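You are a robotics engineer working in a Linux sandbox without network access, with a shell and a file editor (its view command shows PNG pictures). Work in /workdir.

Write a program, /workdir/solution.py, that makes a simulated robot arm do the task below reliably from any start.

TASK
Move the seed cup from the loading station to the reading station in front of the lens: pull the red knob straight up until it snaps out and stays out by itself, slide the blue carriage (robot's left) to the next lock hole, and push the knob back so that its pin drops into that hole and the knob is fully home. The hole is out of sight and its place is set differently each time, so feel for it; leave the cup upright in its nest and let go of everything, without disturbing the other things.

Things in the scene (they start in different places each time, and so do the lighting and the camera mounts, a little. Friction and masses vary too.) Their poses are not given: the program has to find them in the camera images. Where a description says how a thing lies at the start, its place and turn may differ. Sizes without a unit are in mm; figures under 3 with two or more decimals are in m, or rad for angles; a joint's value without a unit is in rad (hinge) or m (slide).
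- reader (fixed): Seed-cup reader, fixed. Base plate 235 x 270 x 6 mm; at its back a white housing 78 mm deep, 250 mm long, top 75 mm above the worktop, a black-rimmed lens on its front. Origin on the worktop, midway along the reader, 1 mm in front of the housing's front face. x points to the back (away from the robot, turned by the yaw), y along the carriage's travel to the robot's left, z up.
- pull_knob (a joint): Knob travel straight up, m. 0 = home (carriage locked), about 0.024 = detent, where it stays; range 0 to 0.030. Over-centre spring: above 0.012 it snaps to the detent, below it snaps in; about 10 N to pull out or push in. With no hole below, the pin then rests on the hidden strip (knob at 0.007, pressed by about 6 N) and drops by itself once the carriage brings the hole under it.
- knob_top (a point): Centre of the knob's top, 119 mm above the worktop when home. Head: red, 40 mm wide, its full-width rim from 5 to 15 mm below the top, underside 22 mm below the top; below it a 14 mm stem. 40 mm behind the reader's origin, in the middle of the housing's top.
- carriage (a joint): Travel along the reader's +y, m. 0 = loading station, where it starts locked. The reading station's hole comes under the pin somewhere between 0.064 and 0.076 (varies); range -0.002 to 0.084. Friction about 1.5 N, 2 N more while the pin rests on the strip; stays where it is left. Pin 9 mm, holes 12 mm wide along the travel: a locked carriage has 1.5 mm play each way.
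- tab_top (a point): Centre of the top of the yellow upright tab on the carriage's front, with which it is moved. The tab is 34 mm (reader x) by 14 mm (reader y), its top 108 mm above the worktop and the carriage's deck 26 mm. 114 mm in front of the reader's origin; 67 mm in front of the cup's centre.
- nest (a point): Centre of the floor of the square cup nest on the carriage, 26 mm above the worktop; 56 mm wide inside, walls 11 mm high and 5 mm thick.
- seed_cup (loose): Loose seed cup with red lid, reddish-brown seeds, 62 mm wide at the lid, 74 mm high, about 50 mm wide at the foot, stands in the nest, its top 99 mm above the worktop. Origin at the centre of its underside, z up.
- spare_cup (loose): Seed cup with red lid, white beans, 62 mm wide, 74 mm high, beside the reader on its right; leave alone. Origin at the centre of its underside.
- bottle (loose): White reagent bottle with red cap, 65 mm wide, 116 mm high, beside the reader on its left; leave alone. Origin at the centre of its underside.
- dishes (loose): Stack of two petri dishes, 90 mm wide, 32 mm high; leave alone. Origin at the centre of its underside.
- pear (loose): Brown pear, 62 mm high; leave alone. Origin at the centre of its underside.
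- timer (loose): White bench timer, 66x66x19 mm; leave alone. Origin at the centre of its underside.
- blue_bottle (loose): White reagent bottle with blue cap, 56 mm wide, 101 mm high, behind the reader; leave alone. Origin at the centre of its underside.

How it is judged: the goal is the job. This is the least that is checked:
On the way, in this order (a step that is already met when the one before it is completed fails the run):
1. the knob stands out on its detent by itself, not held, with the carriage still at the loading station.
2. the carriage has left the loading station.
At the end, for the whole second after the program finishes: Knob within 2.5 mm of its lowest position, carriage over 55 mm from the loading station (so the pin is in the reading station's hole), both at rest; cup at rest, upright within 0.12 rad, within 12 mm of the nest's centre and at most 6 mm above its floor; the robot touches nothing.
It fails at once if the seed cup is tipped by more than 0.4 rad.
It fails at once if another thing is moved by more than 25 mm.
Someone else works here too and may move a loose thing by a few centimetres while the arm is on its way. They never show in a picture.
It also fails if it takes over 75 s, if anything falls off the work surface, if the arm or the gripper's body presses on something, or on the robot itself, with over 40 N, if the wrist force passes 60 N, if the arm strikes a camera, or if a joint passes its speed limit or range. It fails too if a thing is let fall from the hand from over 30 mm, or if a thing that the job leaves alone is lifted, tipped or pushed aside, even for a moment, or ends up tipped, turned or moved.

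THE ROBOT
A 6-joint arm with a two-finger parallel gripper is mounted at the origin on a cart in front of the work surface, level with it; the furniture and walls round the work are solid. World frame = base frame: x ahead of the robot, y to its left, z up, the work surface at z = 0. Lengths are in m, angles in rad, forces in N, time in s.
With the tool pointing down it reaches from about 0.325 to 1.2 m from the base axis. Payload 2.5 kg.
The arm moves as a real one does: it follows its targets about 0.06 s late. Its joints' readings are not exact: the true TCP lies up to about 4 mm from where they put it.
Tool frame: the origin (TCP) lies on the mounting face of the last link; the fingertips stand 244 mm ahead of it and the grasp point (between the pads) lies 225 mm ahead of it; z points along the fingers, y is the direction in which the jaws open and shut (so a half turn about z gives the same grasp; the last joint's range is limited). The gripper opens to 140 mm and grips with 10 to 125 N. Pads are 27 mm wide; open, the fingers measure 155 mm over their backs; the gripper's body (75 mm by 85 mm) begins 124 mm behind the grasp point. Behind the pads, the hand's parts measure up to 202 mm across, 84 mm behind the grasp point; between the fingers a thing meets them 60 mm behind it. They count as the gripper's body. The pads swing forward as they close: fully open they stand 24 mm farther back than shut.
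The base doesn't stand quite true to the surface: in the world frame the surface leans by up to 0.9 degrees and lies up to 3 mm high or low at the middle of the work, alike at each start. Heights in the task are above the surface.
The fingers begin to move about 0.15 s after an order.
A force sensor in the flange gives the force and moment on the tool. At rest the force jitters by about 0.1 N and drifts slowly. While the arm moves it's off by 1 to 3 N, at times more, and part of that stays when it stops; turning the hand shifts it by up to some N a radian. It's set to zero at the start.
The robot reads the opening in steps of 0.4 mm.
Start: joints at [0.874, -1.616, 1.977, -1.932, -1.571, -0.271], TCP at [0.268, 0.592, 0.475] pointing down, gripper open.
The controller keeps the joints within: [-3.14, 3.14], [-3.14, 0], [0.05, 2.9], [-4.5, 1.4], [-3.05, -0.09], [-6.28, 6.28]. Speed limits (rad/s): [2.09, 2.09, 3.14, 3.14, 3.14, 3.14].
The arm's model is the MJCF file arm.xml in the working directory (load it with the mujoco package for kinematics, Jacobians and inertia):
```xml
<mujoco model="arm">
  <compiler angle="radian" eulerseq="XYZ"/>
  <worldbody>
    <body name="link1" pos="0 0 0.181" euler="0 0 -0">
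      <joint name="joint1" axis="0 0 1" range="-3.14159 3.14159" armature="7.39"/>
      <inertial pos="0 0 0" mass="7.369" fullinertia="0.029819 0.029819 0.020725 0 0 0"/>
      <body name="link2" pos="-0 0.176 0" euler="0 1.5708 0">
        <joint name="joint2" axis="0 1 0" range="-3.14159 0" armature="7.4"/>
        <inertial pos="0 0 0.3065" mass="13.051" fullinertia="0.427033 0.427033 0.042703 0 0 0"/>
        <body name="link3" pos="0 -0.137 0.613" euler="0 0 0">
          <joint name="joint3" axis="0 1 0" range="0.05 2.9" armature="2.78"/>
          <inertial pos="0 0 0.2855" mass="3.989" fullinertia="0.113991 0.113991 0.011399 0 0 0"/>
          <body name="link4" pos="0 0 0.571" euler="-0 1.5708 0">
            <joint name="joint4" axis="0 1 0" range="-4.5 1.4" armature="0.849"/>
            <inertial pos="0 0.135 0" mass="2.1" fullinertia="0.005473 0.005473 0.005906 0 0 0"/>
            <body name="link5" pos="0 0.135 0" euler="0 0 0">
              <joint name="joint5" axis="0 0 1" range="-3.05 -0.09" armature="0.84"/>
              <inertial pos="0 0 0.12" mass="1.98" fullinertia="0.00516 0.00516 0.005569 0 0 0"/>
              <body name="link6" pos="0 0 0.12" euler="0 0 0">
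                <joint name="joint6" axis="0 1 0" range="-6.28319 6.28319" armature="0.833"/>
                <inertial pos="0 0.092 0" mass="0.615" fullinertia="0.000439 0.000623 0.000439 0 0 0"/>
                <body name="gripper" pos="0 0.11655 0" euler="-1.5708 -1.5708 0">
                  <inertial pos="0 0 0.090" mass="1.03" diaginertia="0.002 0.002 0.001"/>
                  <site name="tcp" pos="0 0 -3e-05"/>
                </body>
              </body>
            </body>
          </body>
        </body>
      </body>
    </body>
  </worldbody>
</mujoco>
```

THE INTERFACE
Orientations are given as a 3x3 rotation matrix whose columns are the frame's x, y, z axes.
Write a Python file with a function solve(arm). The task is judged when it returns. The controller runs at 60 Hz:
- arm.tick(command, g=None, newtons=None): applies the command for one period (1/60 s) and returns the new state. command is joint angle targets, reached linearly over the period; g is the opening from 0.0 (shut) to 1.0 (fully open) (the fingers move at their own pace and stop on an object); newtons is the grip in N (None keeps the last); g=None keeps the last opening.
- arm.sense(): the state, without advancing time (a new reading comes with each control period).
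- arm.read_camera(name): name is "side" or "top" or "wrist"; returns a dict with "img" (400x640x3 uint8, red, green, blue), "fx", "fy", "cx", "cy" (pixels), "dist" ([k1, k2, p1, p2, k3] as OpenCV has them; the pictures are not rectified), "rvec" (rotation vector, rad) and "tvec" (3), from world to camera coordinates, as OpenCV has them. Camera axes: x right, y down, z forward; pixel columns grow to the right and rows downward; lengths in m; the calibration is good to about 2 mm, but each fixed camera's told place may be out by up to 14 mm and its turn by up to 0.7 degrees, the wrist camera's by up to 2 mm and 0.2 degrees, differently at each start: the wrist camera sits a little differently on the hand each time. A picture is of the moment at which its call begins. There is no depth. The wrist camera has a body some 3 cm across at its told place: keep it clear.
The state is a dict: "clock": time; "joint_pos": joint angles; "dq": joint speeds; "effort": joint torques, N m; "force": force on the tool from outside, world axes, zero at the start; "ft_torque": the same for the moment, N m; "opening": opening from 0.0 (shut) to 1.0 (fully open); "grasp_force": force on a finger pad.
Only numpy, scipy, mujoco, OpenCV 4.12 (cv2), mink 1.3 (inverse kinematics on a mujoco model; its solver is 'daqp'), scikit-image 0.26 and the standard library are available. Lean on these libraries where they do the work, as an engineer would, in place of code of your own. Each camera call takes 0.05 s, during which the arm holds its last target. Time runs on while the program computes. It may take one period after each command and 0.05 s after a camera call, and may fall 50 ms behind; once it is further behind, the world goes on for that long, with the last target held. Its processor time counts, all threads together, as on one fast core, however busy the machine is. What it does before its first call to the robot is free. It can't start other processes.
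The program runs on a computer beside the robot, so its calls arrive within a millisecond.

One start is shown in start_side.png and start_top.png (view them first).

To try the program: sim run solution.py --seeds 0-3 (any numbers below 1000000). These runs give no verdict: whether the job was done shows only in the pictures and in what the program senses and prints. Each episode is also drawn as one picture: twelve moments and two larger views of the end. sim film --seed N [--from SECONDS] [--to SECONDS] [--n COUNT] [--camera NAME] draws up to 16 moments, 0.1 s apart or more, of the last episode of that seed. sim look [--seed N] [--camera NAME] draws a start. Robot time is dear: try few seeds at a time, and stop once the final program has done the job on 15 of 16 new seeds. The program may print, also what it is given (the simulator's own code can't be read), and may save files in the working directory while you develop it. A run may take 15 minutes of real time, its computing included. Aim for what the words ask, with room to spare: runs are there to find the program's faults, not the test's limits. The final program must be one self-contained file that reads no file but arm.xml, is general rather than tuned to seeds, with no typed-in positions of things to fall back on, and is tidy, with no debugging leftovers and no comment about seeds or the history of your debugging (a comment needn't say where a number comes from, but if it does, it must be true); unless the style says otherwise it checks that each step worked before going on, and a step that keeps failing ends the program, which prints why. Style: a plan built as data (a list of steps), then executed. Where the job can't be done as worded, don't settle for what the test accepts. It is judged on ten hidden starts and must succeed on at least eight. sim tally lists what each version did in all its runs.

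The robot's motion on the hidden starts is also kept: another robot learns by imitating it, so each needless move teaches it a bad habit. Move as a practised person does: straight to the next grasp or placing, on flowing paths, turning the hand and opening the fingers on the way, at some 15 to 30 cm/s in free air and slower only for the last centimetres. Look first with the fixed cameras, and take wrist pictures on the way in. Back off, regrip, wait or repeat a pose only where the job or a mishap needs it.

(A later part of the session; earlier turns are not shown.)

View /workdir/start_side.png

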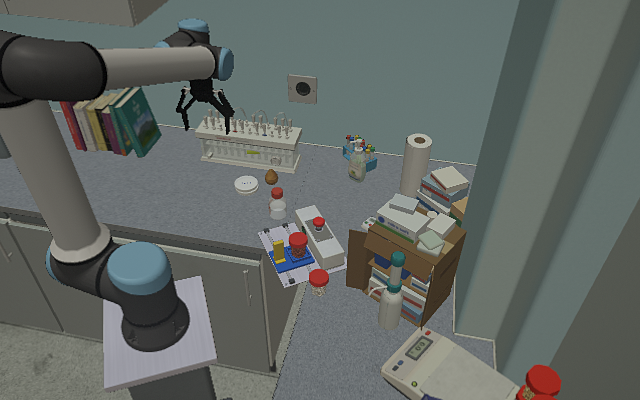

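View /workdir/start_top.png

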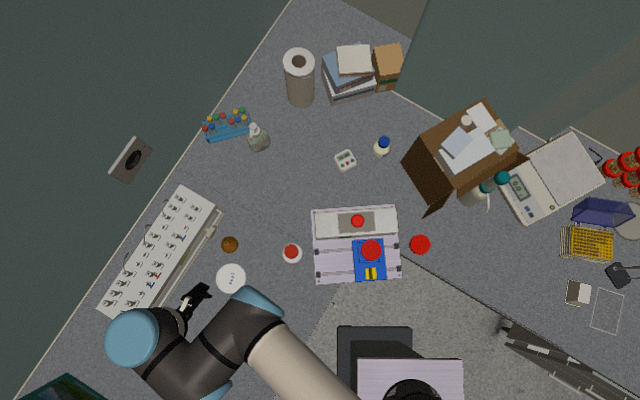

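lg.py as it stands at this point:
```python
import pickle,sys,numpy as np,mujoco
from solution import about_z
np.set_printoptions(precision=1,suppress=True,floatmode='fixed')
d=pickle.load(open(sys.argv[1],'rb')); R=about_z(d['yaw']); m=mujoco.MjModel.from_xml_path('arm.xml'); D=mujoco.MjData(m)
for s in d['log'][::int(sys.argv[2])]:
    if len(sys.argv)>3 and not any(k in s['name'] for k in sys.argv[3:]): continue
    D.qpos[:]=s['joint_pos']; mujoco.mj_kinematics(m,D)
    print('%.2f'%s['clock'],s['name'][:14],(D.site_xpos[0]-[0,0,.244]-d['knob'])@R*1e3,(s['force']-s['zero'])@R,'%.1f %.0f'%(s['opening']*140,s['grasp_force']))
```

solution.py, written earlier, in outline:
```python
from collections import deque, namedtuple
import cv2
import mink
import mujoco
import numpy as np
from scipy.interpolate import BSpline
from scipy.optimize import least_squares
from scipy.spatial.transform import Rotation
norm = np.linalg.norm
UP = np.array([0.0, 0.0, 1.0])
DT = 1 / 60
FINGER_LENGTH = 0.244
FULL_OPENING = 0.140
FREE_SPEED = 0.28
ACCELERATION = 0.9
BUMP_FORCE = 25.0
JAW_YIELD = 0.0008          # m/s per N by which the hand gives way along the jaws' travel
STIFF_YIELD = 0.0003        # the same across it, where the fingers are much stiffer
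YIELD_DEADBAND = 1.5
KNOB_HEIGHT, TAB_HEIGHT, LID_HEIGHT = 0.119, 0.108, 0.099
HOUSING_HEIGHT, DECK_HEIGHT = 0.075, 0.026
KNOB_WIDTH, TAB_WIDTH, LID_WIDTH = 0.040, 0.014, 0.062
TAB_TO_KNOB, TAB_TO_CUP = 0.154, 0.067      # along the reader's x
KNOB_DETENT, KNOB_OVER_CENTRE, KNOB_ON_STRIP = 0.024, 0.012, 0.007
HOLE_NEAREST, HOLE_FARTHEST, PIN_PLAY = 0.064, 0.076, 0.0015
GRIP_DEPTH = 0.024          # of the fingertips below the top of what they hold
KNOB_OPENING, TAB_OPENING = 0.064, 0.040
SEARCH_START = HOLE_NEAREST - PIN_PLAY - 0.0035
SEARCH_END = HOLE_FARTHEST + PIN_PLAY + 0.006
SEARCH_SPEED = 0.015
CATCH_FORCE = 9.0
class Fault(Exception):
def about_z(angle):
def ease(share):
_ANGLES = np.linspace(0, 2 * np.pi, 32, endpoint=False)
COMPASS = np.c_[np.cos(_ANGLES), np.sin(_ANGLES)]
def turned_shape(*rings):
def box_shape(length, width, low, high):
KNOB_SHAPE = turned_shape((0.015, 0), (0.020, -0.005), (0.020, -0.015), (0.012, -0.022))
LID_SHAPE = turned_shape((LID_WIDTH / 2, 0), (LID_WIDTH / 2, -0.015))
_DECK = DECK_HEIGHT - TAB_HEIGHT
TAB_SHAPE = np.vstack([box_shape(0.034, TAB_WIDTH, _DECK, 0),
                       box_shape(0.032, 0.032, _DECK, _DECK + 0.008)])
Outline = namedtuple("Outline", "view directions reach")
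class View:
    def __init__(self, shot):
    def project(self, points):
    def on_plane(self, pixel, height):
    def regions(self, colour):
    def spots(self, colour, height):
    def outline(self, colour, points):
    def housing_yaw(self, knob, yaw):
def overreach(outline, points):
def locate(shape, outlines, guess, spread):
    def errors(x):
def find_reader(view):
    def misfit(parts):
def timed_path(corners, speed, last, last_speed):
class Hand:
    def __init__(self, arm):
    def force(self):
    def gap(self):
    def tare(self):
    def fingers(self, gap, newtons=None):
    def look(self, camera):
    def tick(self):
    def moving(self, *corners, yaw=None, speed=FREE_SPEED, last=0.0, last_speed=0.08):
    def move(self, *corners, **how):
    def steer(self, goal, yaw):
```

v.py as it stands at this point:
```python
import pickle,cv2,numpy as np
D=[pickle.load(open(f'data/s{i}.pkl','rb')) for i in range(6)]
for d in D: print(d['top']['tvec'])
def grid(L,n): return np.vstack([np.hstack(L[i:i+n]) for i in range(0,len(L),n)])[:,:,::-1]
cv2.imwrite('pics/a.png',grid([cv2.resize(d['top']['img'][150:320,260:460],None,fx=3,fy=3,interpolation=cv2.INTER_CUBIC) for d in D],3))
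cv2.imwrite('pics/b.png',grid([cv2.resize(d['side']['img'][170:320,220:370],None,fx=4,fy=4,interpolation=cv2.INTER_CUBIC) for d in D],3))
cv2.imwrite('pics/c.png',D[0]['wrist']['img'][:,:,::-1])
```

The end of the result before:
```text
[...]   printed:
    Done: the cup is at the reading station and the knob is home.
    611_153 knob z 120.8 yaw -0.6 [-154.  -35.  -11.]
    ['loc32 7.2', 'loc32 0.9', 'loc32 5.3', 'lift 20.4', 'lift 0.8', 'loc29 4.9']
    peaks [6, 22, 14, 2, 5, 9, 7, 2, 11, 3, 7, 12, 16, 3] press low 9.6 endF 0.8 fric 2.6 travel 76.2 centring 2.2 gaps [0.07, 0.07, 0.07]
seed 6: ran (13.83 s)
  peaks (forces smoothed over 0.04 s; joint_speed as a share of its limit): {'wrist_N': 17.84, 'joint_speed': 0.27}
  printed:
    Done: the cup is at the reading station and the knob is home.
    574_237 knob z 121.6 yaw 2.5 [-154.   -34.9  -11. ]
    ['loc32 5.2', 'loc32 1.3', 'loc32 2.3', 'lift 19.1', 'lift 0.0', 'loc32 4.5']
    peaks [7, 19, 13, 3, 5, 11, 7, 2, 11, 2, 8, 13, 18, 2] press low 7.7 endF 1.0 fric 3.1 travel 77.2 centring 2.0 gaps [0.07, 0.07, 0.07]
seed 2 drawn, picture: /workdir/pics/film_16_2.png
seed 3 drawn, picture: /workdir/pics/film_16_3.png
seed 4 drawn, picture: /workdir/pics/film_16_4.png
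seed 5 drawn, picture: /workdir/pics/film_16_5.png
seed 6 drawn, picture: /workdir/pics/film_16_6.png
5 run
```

```bash
cd /workdir; python lg.py data/r_605* 2 pull | tail -32; python lg.py data/r_574* 2 press return| sed -n 36,66p; cat > t2.py <<'E'
import pickle,glob,numpy as np
from solution import *
np.set_printoptions(precision=1,suppress=True,linewidth=200)
T=[]
for f in sorted(glob.glob('data/r_*')):
    d=pickle.load(open(f,'rb')); row=[]; print(f)
    for p in d['pics'][1:]:
        v=View(p); lift=.024 if ('tab' in p['name'] or 'out' in p['name']) else 0; P=KNOB_SHAPE+d['knob']+lift*UP
        o=v.outline('red',P); e=overreach(o,P); print('  ',p['name'],len(e),np.linalg.lstsq(np.c_[o.directions,np.ones(len(e))],e)[0])
        c=v.project(P).mean(0); im=v.img.copy(); m=(v.regions('red')[0]>0).astype('u1'); im[m-cv2.erode(m,None)>0]=(0,255,0)
        row.append(cv2.resize(cv2.getRectSubPix(im,(100,100),tuple(c.round())),None,fx=3,fy=3,interpolation=0))
    T.append(np.vstack((row+[row[0]*0]*3)[:5]))
cv2.imwrite('pics/a.png',np.hstack(T)[:,:,::-1])
E
python t2.py
```

View /workdir/pics/a.png

```text
3.37 pull the knob [  0.1   2.2 -23.4] [-6.5  2.5 14.3] 37.2 39
3.40 pull the knob [  0.1   2.2 -23.4] [-6.4  1.8 13.3] 37.2 39
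3.43 pull the knob [  0.0   2.2 -23.3] [-3.4  2.3  7.1] 37.2 39
3.47 pull the knob [ -0.1   2.2 -22.9] [ 2.4  3.2 -4.0] 37.2 39
3.50 pull the knob [ -0.2   2.2 -22.1] [ 5.0  3.6 -5.4] 37.2 40
3.53 pull the knob [ -0.2   2.2 -20.6] [ 6.4  4.1 -8.1] 37.2 40
3.57 pull the knob [ -0.2   2.2 -18.8] [ 5.8  4.3 -9.8] 37.2 40
3.60 pull the knob [ -0.1   2.3 -16.9] [  5.9   3.6 -10.0] 37.2 40
3.63 pull the knob [ -0.1   2.3 -14.9] [ 5.0  3.2 -9.3] 37.2 40
3.67 pull the knob [ -0.1   2.4 -12.9] [ 3.5  2.0 -6.1] 37.2 40
3.70 pull the knob [ -0.0   2.4 -10.8] [ 1.0  1.8 -2.1] 37.2 41
3.73 pull the knob [ 0.0  2.5 -8.7] [-1.6  1.3  1.7] 37.2 41
3.77 pull the knob [ 0.0  2.5 -6.6] [-4.0  1.9  4.6] 37.2 41
3.80 pull the knob [ 0.0  2.5 -4.5] [-4.1  1.9  6.2] 37.2 41
3.83 pull the knob [ 0.0  2.5 -2.6] [-4.9  1.6  4.9] 37.2 41
3.87 pull the knob [-0.0  2.6 -1.1] [-3.9  1.1  3.4] 37.2 41
3.90 pull the knob [-0.0  2.6 -0.3] [-3.1  1.3  1.3] 37.2 41
8.13 pull the knob [  0.0   2.3 -11.9] [-1.7  1.8  4.2] 37.6 39
8.17 pull the knob [  0.0   2.4 -11.9] [-1.3  1.3  3.6] 37.6 39
8.20 pull the knob [ -0.0   2.4 -11.8] [0.6 1.9 0.6] 37.6 39
8.23 pull the knob [ -0.0   2.4 -11.3] [ 1.1  2.3 -0.7] 37.6 39
8.27 pull the knob [ -0.0   2.4 -10.3] [ 2.0  2.8 -3.6] 37.6 39
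8.30 pull the knob [-0.1  2.4 -8.8] [ 3.7  3.5 -7.1] 37.6 40
8.33 pull the knob [-0.1  2.4 -7.0] [  5.8   3.1 -12.5] 37.6 40
8.37 pull the knob [-0.1  2.4 -5.2] [  8.0   3.5 -18.1] 37.6 40
8.40 pull the knob [-0.2  2.5 -3.7] [ 20.1   5.2 -58.6] 37.2 43
8.43 pull the knob [-0.5  2.4 -3.4] [ 35.4   6.9 -74.7] 37.2 44
7.75 press the knob [-1.4  0.1 30.4] [-0.4 -0.3 -0.2] 0.0 0
7.78 press the knob [-1.2  0.1 29.2] [-0.6  0.6  0.0] 0.0 0
7.82 press the knob [-1.0  0.1 28.3] [-0.1 -0.0  0.3] 0.0 0
7.85 press the knob [-0.9  0.1 27.4] [-0.4  0.4  0.8] 0.0 0
7.88 press the knob [-0.7  0.1 26.5] [-0.4  0.2  1.1] 0.0 0
7.92 press the knob [-0.6  0.1 25.5] [-0.7 -0.2  0.5] 0.0 0
7.95 press the knob [-0.5  0.1 24.6] [-0.5 -0.2  1.0] 0.0 0
7.98 press the knob [-0.4  0.1 23.6] [-0.6 -0.2  0.7] 0.0 0
8.02 press the knob [-0.4  0.1 22.6] [-0.4 -0.1  2.0] 0.0 1
8.05 press the knob [-0.3  0.0 21.7] [-2.6 -0.1  4.5] 0.0 2
8.08 press the knob [-0.2  0.0 20.8] [-3.8 -0.3  6.0] 0.0 3
8.12 press the knob [-0.2  0.1 19.8] [-4.9 -0.2  7.5] 0.0 3
8.15 press the knob [-0.1  0.1 18.9] [-5.6 -0.1  8.8] 0.0 4
8.18 press the knob [-0.1  0.1 17.9] [-5.8 -0.1  9.2] 0.0 4
8.22 press the knob [-0.1  0.1 16.9] [-6.0  0.1  9.3] 0.0 4
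8.25 press the knob [-0.1  0.1 15.9] [-5.2  0.5  7.9] 0.0 4
8.28 press the knob [-0.1  0.1 14.9] [-5.8  0.5  7.9] -0.0 4
8.32 press the knob [-0.1  0.1 13.9] [-4.7  0.8  6.9] -0.0 3
8.35 press the knob [-0.1  0.1 12.9] [-4.3  0.5  5.2] -0.0 2
8.38 press the knob [-0.1  0.1 11.8] [-3.0  0.5  3.0] -0.0 1
8.42 press the knob [-0.1  0.1 10.7] [-0.5  0.6  0.8] -0.0 0
8.45 press the knob [-0.0  0.0  9.7] [-0.4  0.3  0.7] -0.0 0
8.48 return to the  [-0.0  0.0  8.7] [-0.2  0.0  1.0] -0.0 0
8.52 return to the  [-0.1  0.0  7.9] [-0.2  0.4 -0.3] -0.0 0
8.55 return to the  [-0.3 -0.0  7.6] [-0.1 -0.1 -0.1] -0.0 0
8.58 return to the  [-0.8  0.0  7.8] [0.6 0.3 0.5] -0.0 0
8.62 return to the  [-2.0  0.0  8.3] [1.2 0.2 0.2] -0.0 0
8.65 return to the  [-4.0  0.0  9.2] [1.4 0.3 0.2] 2.3 0
8.68 return to the  [-6.9  0.0 10.4] [ 1.1 -0.0  0.6] 10.0 0
8.72 return to the  [-10.8   0.2  12.0] [ 1.1 -0.4  0.7] 18.0 0
8.75 return to the  [-15.7   0.4  13.8] [ 0.9 -0.2  0.7] 26.5 0
data/r_574_237.pkl
   reach the knob 32 [0.4 0.7 1.1]
   reach the knob 32 [-0.5 -0.6  1.1]
   reach the tab 32 [ 0.  -1.8  1.4]
   withdraw 32 [-0.  -0.   1.1]
data/r_579_208.pkl
   reach the knob 32 [0.1 0.5 1.3]
   reach the knob 32 [-0.1 -0.5  1.4]
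   see that the knob stays out 32 [ 0.6 -1.2  1.6]
   reach the tab 29 [ 0.9 -2.   1.5]
   see that the knob is home 32 [ 0.2 -0.3  1.2]
data/r_605_154.pkl
   reach the knob 32 [-0.1 -0.1  1.3]
   reach the knob 32 [0.1 0.1 1.4]
   reach the tab 32 [ 0.6 -4.8  1.8]
   see that the knob stays out 32 [ 0.7 -1.6  1.3]
data/r_611_153.pkl
   reach the knob 32 [0.4 0.4 1.1]
   reach the knob 32 [-0.3 -0.4  1.4]
   reach the tab 32 [ 0.1 -1.5  1.4]
   withdraw 32 [-0.3  0.2  1.3]
data/r_645_204.pkl
   reach the knob 32 [0.3 0.5 1.1]
   reach the knob 32 [-0.3 -0.4  1.4]
   reach the tab 32 [ 0.4 -1.6  1.5]
   withdraw 32 [0.1 0.1 1.4]
data/r_662_164.pkl
   reach the knob 21 [0.4 0.7 1. ]
   reach the knob 32 [-0.3 -0.3  1. ]
   see that the knob stays out 32 [-0.6 -1.1  1.5]
   reach the tab 21 [ 0.1 -0.8  1. ]
   see that the knob is home 32 [0.  0.1 1. ]
data/r_663_189.pkl
   reach the knob 17 [0.7 1.3 0.9]
   reach the knob 32 [-0.3 -0.3  1.1]
   reach the tab 32 [ 0.2 -1.6  1.2]
   withdraw 32 [0.1 0.1 1. ]
```

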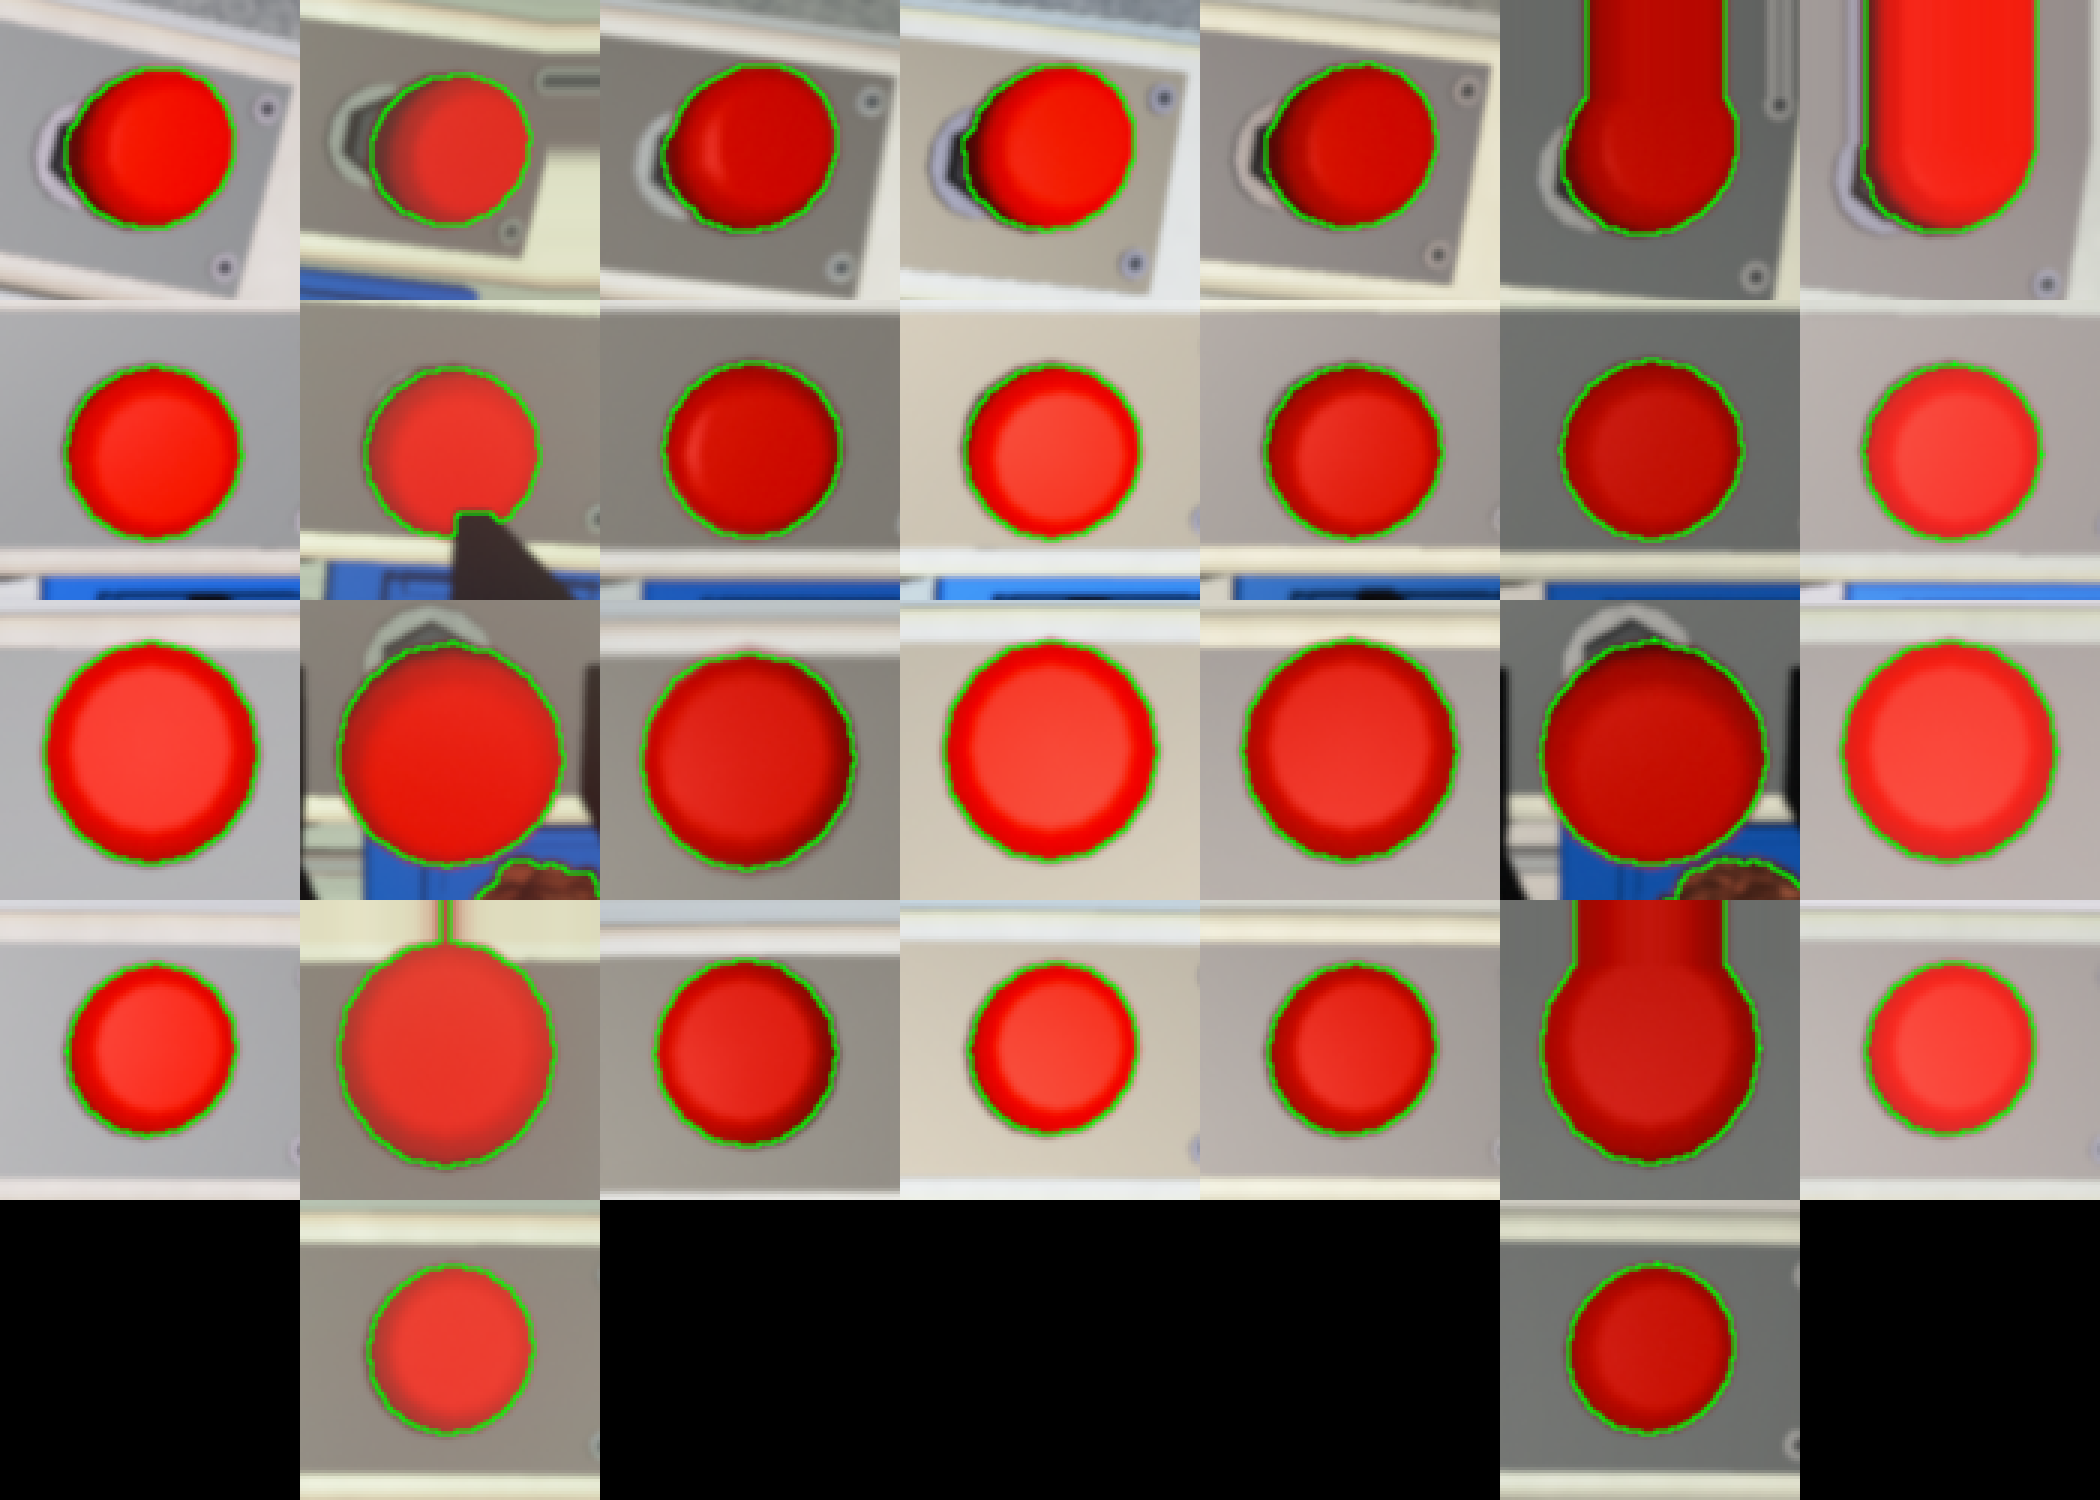

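```bash
cd /workdir; cat > t3.py <<'E'
import pickle,glob,numpy as np
from solution import *
np.set_printoptions(precision=1,suppress=True,linewidth=200)
m=mujoco.MjModel.from_xml_path('arm.xml'); D=mujoco.MjData(m)
def fk(q):
    D.qpos[:]=q; mujoco.mj_kinematics(m,D); return D.site_xpos[0].copy(),D.site_xmat[0].reshape(3,3).copy()
for f in sorted(glob.glob('data/r_*')):
    d=pickle.load(open(f,'rb')); L=d['log']; t=np.array([s['clock'] for s in L]); I=np.flatnonzero(np.diff(t)>.04); print(f, np.diff(t)[I]*1e3)
    P=np.array([fk(s['joint_pos'])[0] for s in L])
    for i,p in zip(I,d['pics'][1:]):
        x,R=fk(L[i]['joint_pos']); print('  ',(View(p).origin-x)@R*1e3, norm(np.diff(P[i-6:i+3],axis=0),axis=1)*1e3)
print(norm(np.diff(P[25:100],axis=0),axis=1)*1e3)
E
python t3.py;  python lg.py data/r_605* 3 "let go" "reach the tab" "see that" "grip the knob"
```

```text
data/r_574_237.pkl [66.6 66.7 66.7]
   [ 70.4 -19.1  20.5] [ 4.7  4.7  4.7  4.7  4.7  4.7 13.2  1.5]
   [ 70.4 -19.1  20.5] [ 4.8  4.8  4.7  4.7  4.7  4.7 13.4  1.5]
   [ 70.4 -19.1  20.5] [ 4.7  4.7  4.7  4.7  4.7  4.7 13.3  1.4]
data/r_579_208.pkl [66.7 66.7 66.6 66.7]
   [ 70.4 -19.1  20.5] [ 4.7  4.7  4.7  4.7  4.7  4.7 13.2  1.5]
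   [ 70.4 -19.1  20.5] [ 5.2  5.   4.9  4.8  4.7  4.7 13.3  1.5]
   [ 70.4 -19.1  20.5] [0. 0. 0. 0. 0. 0. 0. 0.]
   [ 70.4 -19.1  20.5] [ 4.7  4.7  4.7  4.6  4.6  4.5 12.3  1.4]
data/r_605_154.pkl [66.6 66.7 66.7 66.6]
   [ 70.4 -19.1  20.5] [ 4.7  4.7  4.7  4.7  4.7  4.7 13.2  1.5]
   [ 70.4 -19.1  20.5] [ 4.7  4.7  4.7  4.7  4.7  4.7 13.4  1.6]
   [ 70.4 -19.1  20.5] [ 4.7  4.7  4.7  4.7  4.7  4.7 13.3  1.4]
   [ 70.4 -19.1  20.5] [1.3 1.1 0.8 0.6 0.4 0.3 0.2 0. ]
data/r_611_153.pkl [66.7 66.7 66.6]
   [ 70.4 -19.1  20.5] [ 4.7  4.7  4.7  4.7  4.7  4.7 13.2  1.5]
   [ 70.4 -19.1  20.5] [ 4.9  4.8  4.8  4.7  4.7  4.7 13.3  1.6]
   [ 70.4 -19.1  20.5] [ 4.7  4.7  4.7  4.7  4.7  4.7 13.3  1.5]
data/r_645_204.pkl [66.7 66.6 66.6]
   [ 70.4 -19.1  20.5] [ 4.7  4.7  4.7  4.7  4.7  4.7 13.3  1.5]
   [ 70.4 -19.1  20.5] [ 4.6  4.6  4.6  4.6  4.7  4.6 13.4  1.5]
   [ 70.4 -19.1  20.5] [ 4.7  4.7  4.7  4.7  4.7  4.7 13.2  1.5]
data/r_662_164.pkl [66.6 66.6 66.7 66.6]
   [ 70.4 -19.1  20.5] [ 4.7  4.7  4.7  4.7  4.7  4.7 13.3  1.5]
   [ 70.4 -19.1  20.5] [ 4.6  4.7  4.6  4.7  4.7  4.7 13.5  1.6]
   [ 70.4 -19.1  20.5] [0.  0.  0.  0.1 0.  0.  0.  0. ]
   [ 70.4 -19.1  20.5] [ 4.7  4.7  4.7  4.6  4.6  4.5 12.5  1.3]
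data/r_663_189.pkl [66.7 66.7 66.7]
   [ 70.3 -19.1  20.5] [ 4.7  4.7  4.7  4.7  4.7  4.7 13.3  1.5]
   [ 70.4 -19.1  20.5] [ 5.2  5.1  4.9  4.8  4.7  4.7 13.4  1.5]
   [ 70.4 -19.1  20.5] [ 4.7  4.7  4.7  4.7  4.7  4.7 13.4  1.5]
[ 4.6  4.7  4.7  4.7  4.7  4.7  4.7  4.7  4.7  4.7  4.7  4.7  4.7  4.7  4.7  4.7  4.7  4.7  4.7  4.7  4.7  4.7  4.7  4.7  4.7  4.7  4.7  4.7  4.7  4.7  4.7  4.7  4.7  4.7  4.7  4.7  4.7  4.7  4.7
  4.7  4.7  4.7  4.7  4.7  4.7  4.7  4.7  4.7  4.7  4.7  4.7  4.7  4.7  4.7  4.7  4.7  4.7  4.7  4.7  4.7  4.7  4.7  4.7  4.7  4.7  4.7  4.7 13.3  1.5  2.2  3.3  4.   4.6  4.9]
2.87 grip the knob [ -0.1  -0.0 -24.2] [-1.9 -1.2 -0.5] 64.1 0
2.92 grip the knob [ -0.1  -0.0 -24.3] [0.6 0.0 0.5] 64.1 0
2.97 grip the knob [ -0.0  -0.0 -24.2] [-0.1 -0.0  0.3] 64.1 0
3.02 grip the knob [ -0.0  -0.0 -24.1] [ 0.1  0.1 -0.7] 61.8 0
3.07 grip the knob [  0.0   0.0 -24.0] [ 0.4  0.2 -0.4] 49.9 0
3.12 grip the knob [  0.0   0.2 -23.9] [-2.0 15.4  8.0] 41.9 7
3.17 grip the knob [  0.0   0.7 -23.6] [-3.1 21.4  8.3] 39.2 10
3.22 grip the knob [  0.0   1.2 -23.4] [-6.1 13.4 13.3] 37.6 34
3.27 grip the knob [  0.0   1.6 -23.4] [-6.2  7.7 13.0] 37.2 39
3.32 grip the knob [  0.1   2.0 -23.4] [-6.6  3.9 14.1] 37.2 39
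3.97 let go of the  [-0.1  2.6  0.1] [-1.3  1.4  0.2] 37.2 41
4.02 let go of the  [-0.1  2.5  0.1] [-1.6  1.6  1.1] 37.2 41
4.07 let go of the  [-0.1  2.5  0.1] [-1.3  1.5  2.2] 37.2 41
4.12 let go of the  [-0.1  2.5  0.0] [ 0.2 -0.1 -0.0] 46.8 0
4.17 reach the tab [-0.1  2.5  0.0] [ 0.1 -0.1 -0.3] 59.5 0
4.22 reach the tab [-0.4  2.5  0.2] [ 1.1  0.5 -0.6] 63.7 0
4.27 reach the tab [-1.9  2.4  1.0] [ 2.2  0.4 -0.9] 64.1 0
4.32 reach the tab [-5.0  2.3  2.8] [ 1.9  0.6 -0.7] 64.1 0
4.37 reach the tab [-10.2   2.1   5.7] [ 1.1  0.3 -0.7] 64.1 0
4.42 reach the tab [-17.5   1.6   9.3] [ 0.9 -0.2 -0.5] 64.1 0
4.47 reach the tab [-27.0   0.5  13.6] [ 1.0  1.4 -0.2] 64.1 0
4.52 reach the tab [-38.6  -1.1  18.1] [0.2 0.6 1.6] 64.1 0
4.57 reach the tab [-51.5  -3.3  22.1] [1.5 1.2 0.0] 64.1 0
4.62 reach the tab [-64.9  -6.0  25.4] [ 0.8 -0.3  1.8] 64.1 0
4.67 reach the tab [-78.4  -9.2  27.7] [0.9 0.8 1.6] 64.1 0
4.72 reach the tab [-91.9 -12.7  29.1] [ 1.3 -0.1  1.8] 64.1 0
4.82 reach the tab [-113.8  -18.6   28.9] [-3.8  0.3 -1.1] 64.1 0
4.87 reach the tab [-119.6  -20.8   28.6] [4.0 1.2 1.5] 64.1 0
4.92 reach the tab [-129.4  -24.1   26.6] [-0.4 -0.5  0.4] 64.1 0
4.97 reach the tab [-138.3  -27.3   23.0] [-2.0 -0.6  0.5] 64.1 0
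5.02 reach the tab [-144.8  -29.9   18.2] [-1.6  0.2 -0.1] 54.1 0
5.07 reach the tab [-149.2  -31.9   12.0] [-1.0 -0.3  0.7] 42.2 0
5.12 reach the tab [-151.9  -33.5    3.9] [-0.6 -1.0  0.2] 39.9 0
5.17 reach the tab [-153.4  -34.5   -5.0] [-0.6 -0.6 -1.3] 39.9 0
5.22 reach the tab [-153.9  -35.0  -13.1] [-0.2 -0.4 -2.4] 39.9 0
5.27 reach the tab [-154.1  -35.2  -19.1] [ 0.5  0.1 -1.0] 39.9 0
5.32 reach the tab [-154.1  -35.2  -23.5] [ 0.6  0.6 -1.0] 39.9 0
5.37 reach the tab [-154.1  -35.2  -27.5] [-0.2  0.8 -0.4] 39.9 0
5.42 reach the tab [-154.1  -35.2  -31.2] [-0.6  0.8 -0.3] 39.9 0
5.47 reach the tab [-154.1  -35.2  -33.9] [ 0.1  0.0 -1.0] 39.9 0
5.52 see that the k [-154.1  -35.2  -35.0] [-0.3  0.1 -0.2] 39.9 0
5.57 see that the k [-154.1  -35.2  -35.2] [ 0.2  0.2 -0.4] 39.9 0
5.62 see that the k [-154.1  -35.2  -34.4] [ 0.0  0.0 -0.6] 39.9 0
5.67 see that the k [-154.1  -35.2  -32.2] [ 0.4 -0.2 -2.0] 39.9 0
5.72 see that the k [-154.1  -35.2  -27.8] [ 0.6 -0.2 -1.3] 39.9 0
5.77 see that the k [-153.8  -35.2  -21.2] [ 0.2 -0.7 -0.9] 39.9 0
5.82 see that the k [-153.1  -35.2  -12.2] [-0.0  0.2 -2.4] 39.9 0
5.87 see that the k [-151.6  -35.2   -1.1] [-0.9 -1.7 -1.5] 39.9 0
5.92 see that the k [-149.0  -35.2   11.7] [-1.2 -1.1 -0.5] 39.9 0
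5.97 see that the k [-144.8  -35.1   25.1] [-2.1  0.7  0.2] 39.9 0
6.02 see that the k [-139.0  -35.1   37.7] [-1.2  0.3  0.6] 39.9 0
6.07 see that the k [-131.7  -35.1   48.4] [-1.7  0.1  2.3] 39.9 0
6.12 see that the k [-123.5  -35.1   56.9] [-0.3 -0.1  1.4] 39.9 0
6.17 see that the k [-115.4  -35.1   62.7] [0.8 0.1 1.6] 39.9 0
6.22 see that the k [-108.5  -35.2   66.2] [ 1.6 -0.1  0.9] 39.9 0
6.27 see that the k [-103.3  -35.2   68.1] [ 1.8 -1.0  0.4] 39.9 0
6.32 see that the k [-100.2  -35.2   69.0] [ 1.5 -0.2  0.2] 39.9 0
6.37 see that the k [-99.0 -35.2  69.2] [ 0.8  0.3 -0.0] 39.9 0
7.67 grip the knob [ -0.1  -0.0 -12.5] [-0.0  0.3  0.4] 64.1 0
7.72 grip the knob [ -0.0  -0.0 -12.3] [ 0.3  0.2 -0.2] 64.1 0
7.77 grip the knob [ -0.0  -0.0 -12.2] [-0.0 -0.0  0.1] 64.1 0
7.82 grip the knob [  0.0  -0.0 -12.2] [0.2 0.2 0.2] 54.1 0
7.87 grip the knob [ -0.0   0.0 -12.1] [-0.7 12.7  2.5] 43.4 7
7.92 grip the knob [  0.0   0.5 -11.9] [-1.3 21.6  2.9] 39.9 11
7.97 grip the knob [ -0.0   1.1 -11.8] [-1.2 17.6  3.8] 38.0 29
8.02 grip the knob [ -0.0   1.6 -11.8] [-1.5  9.9  4.0] 37.6 39
8.07 grip the knob [ -0.0   2.1 -11.9] [-1.6  5.2  4.2] 37.6 39
8.12 grip the knob [ -0.0   2.3 -11.9] [-1.7  2.5  4.2] 37.6 39
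```

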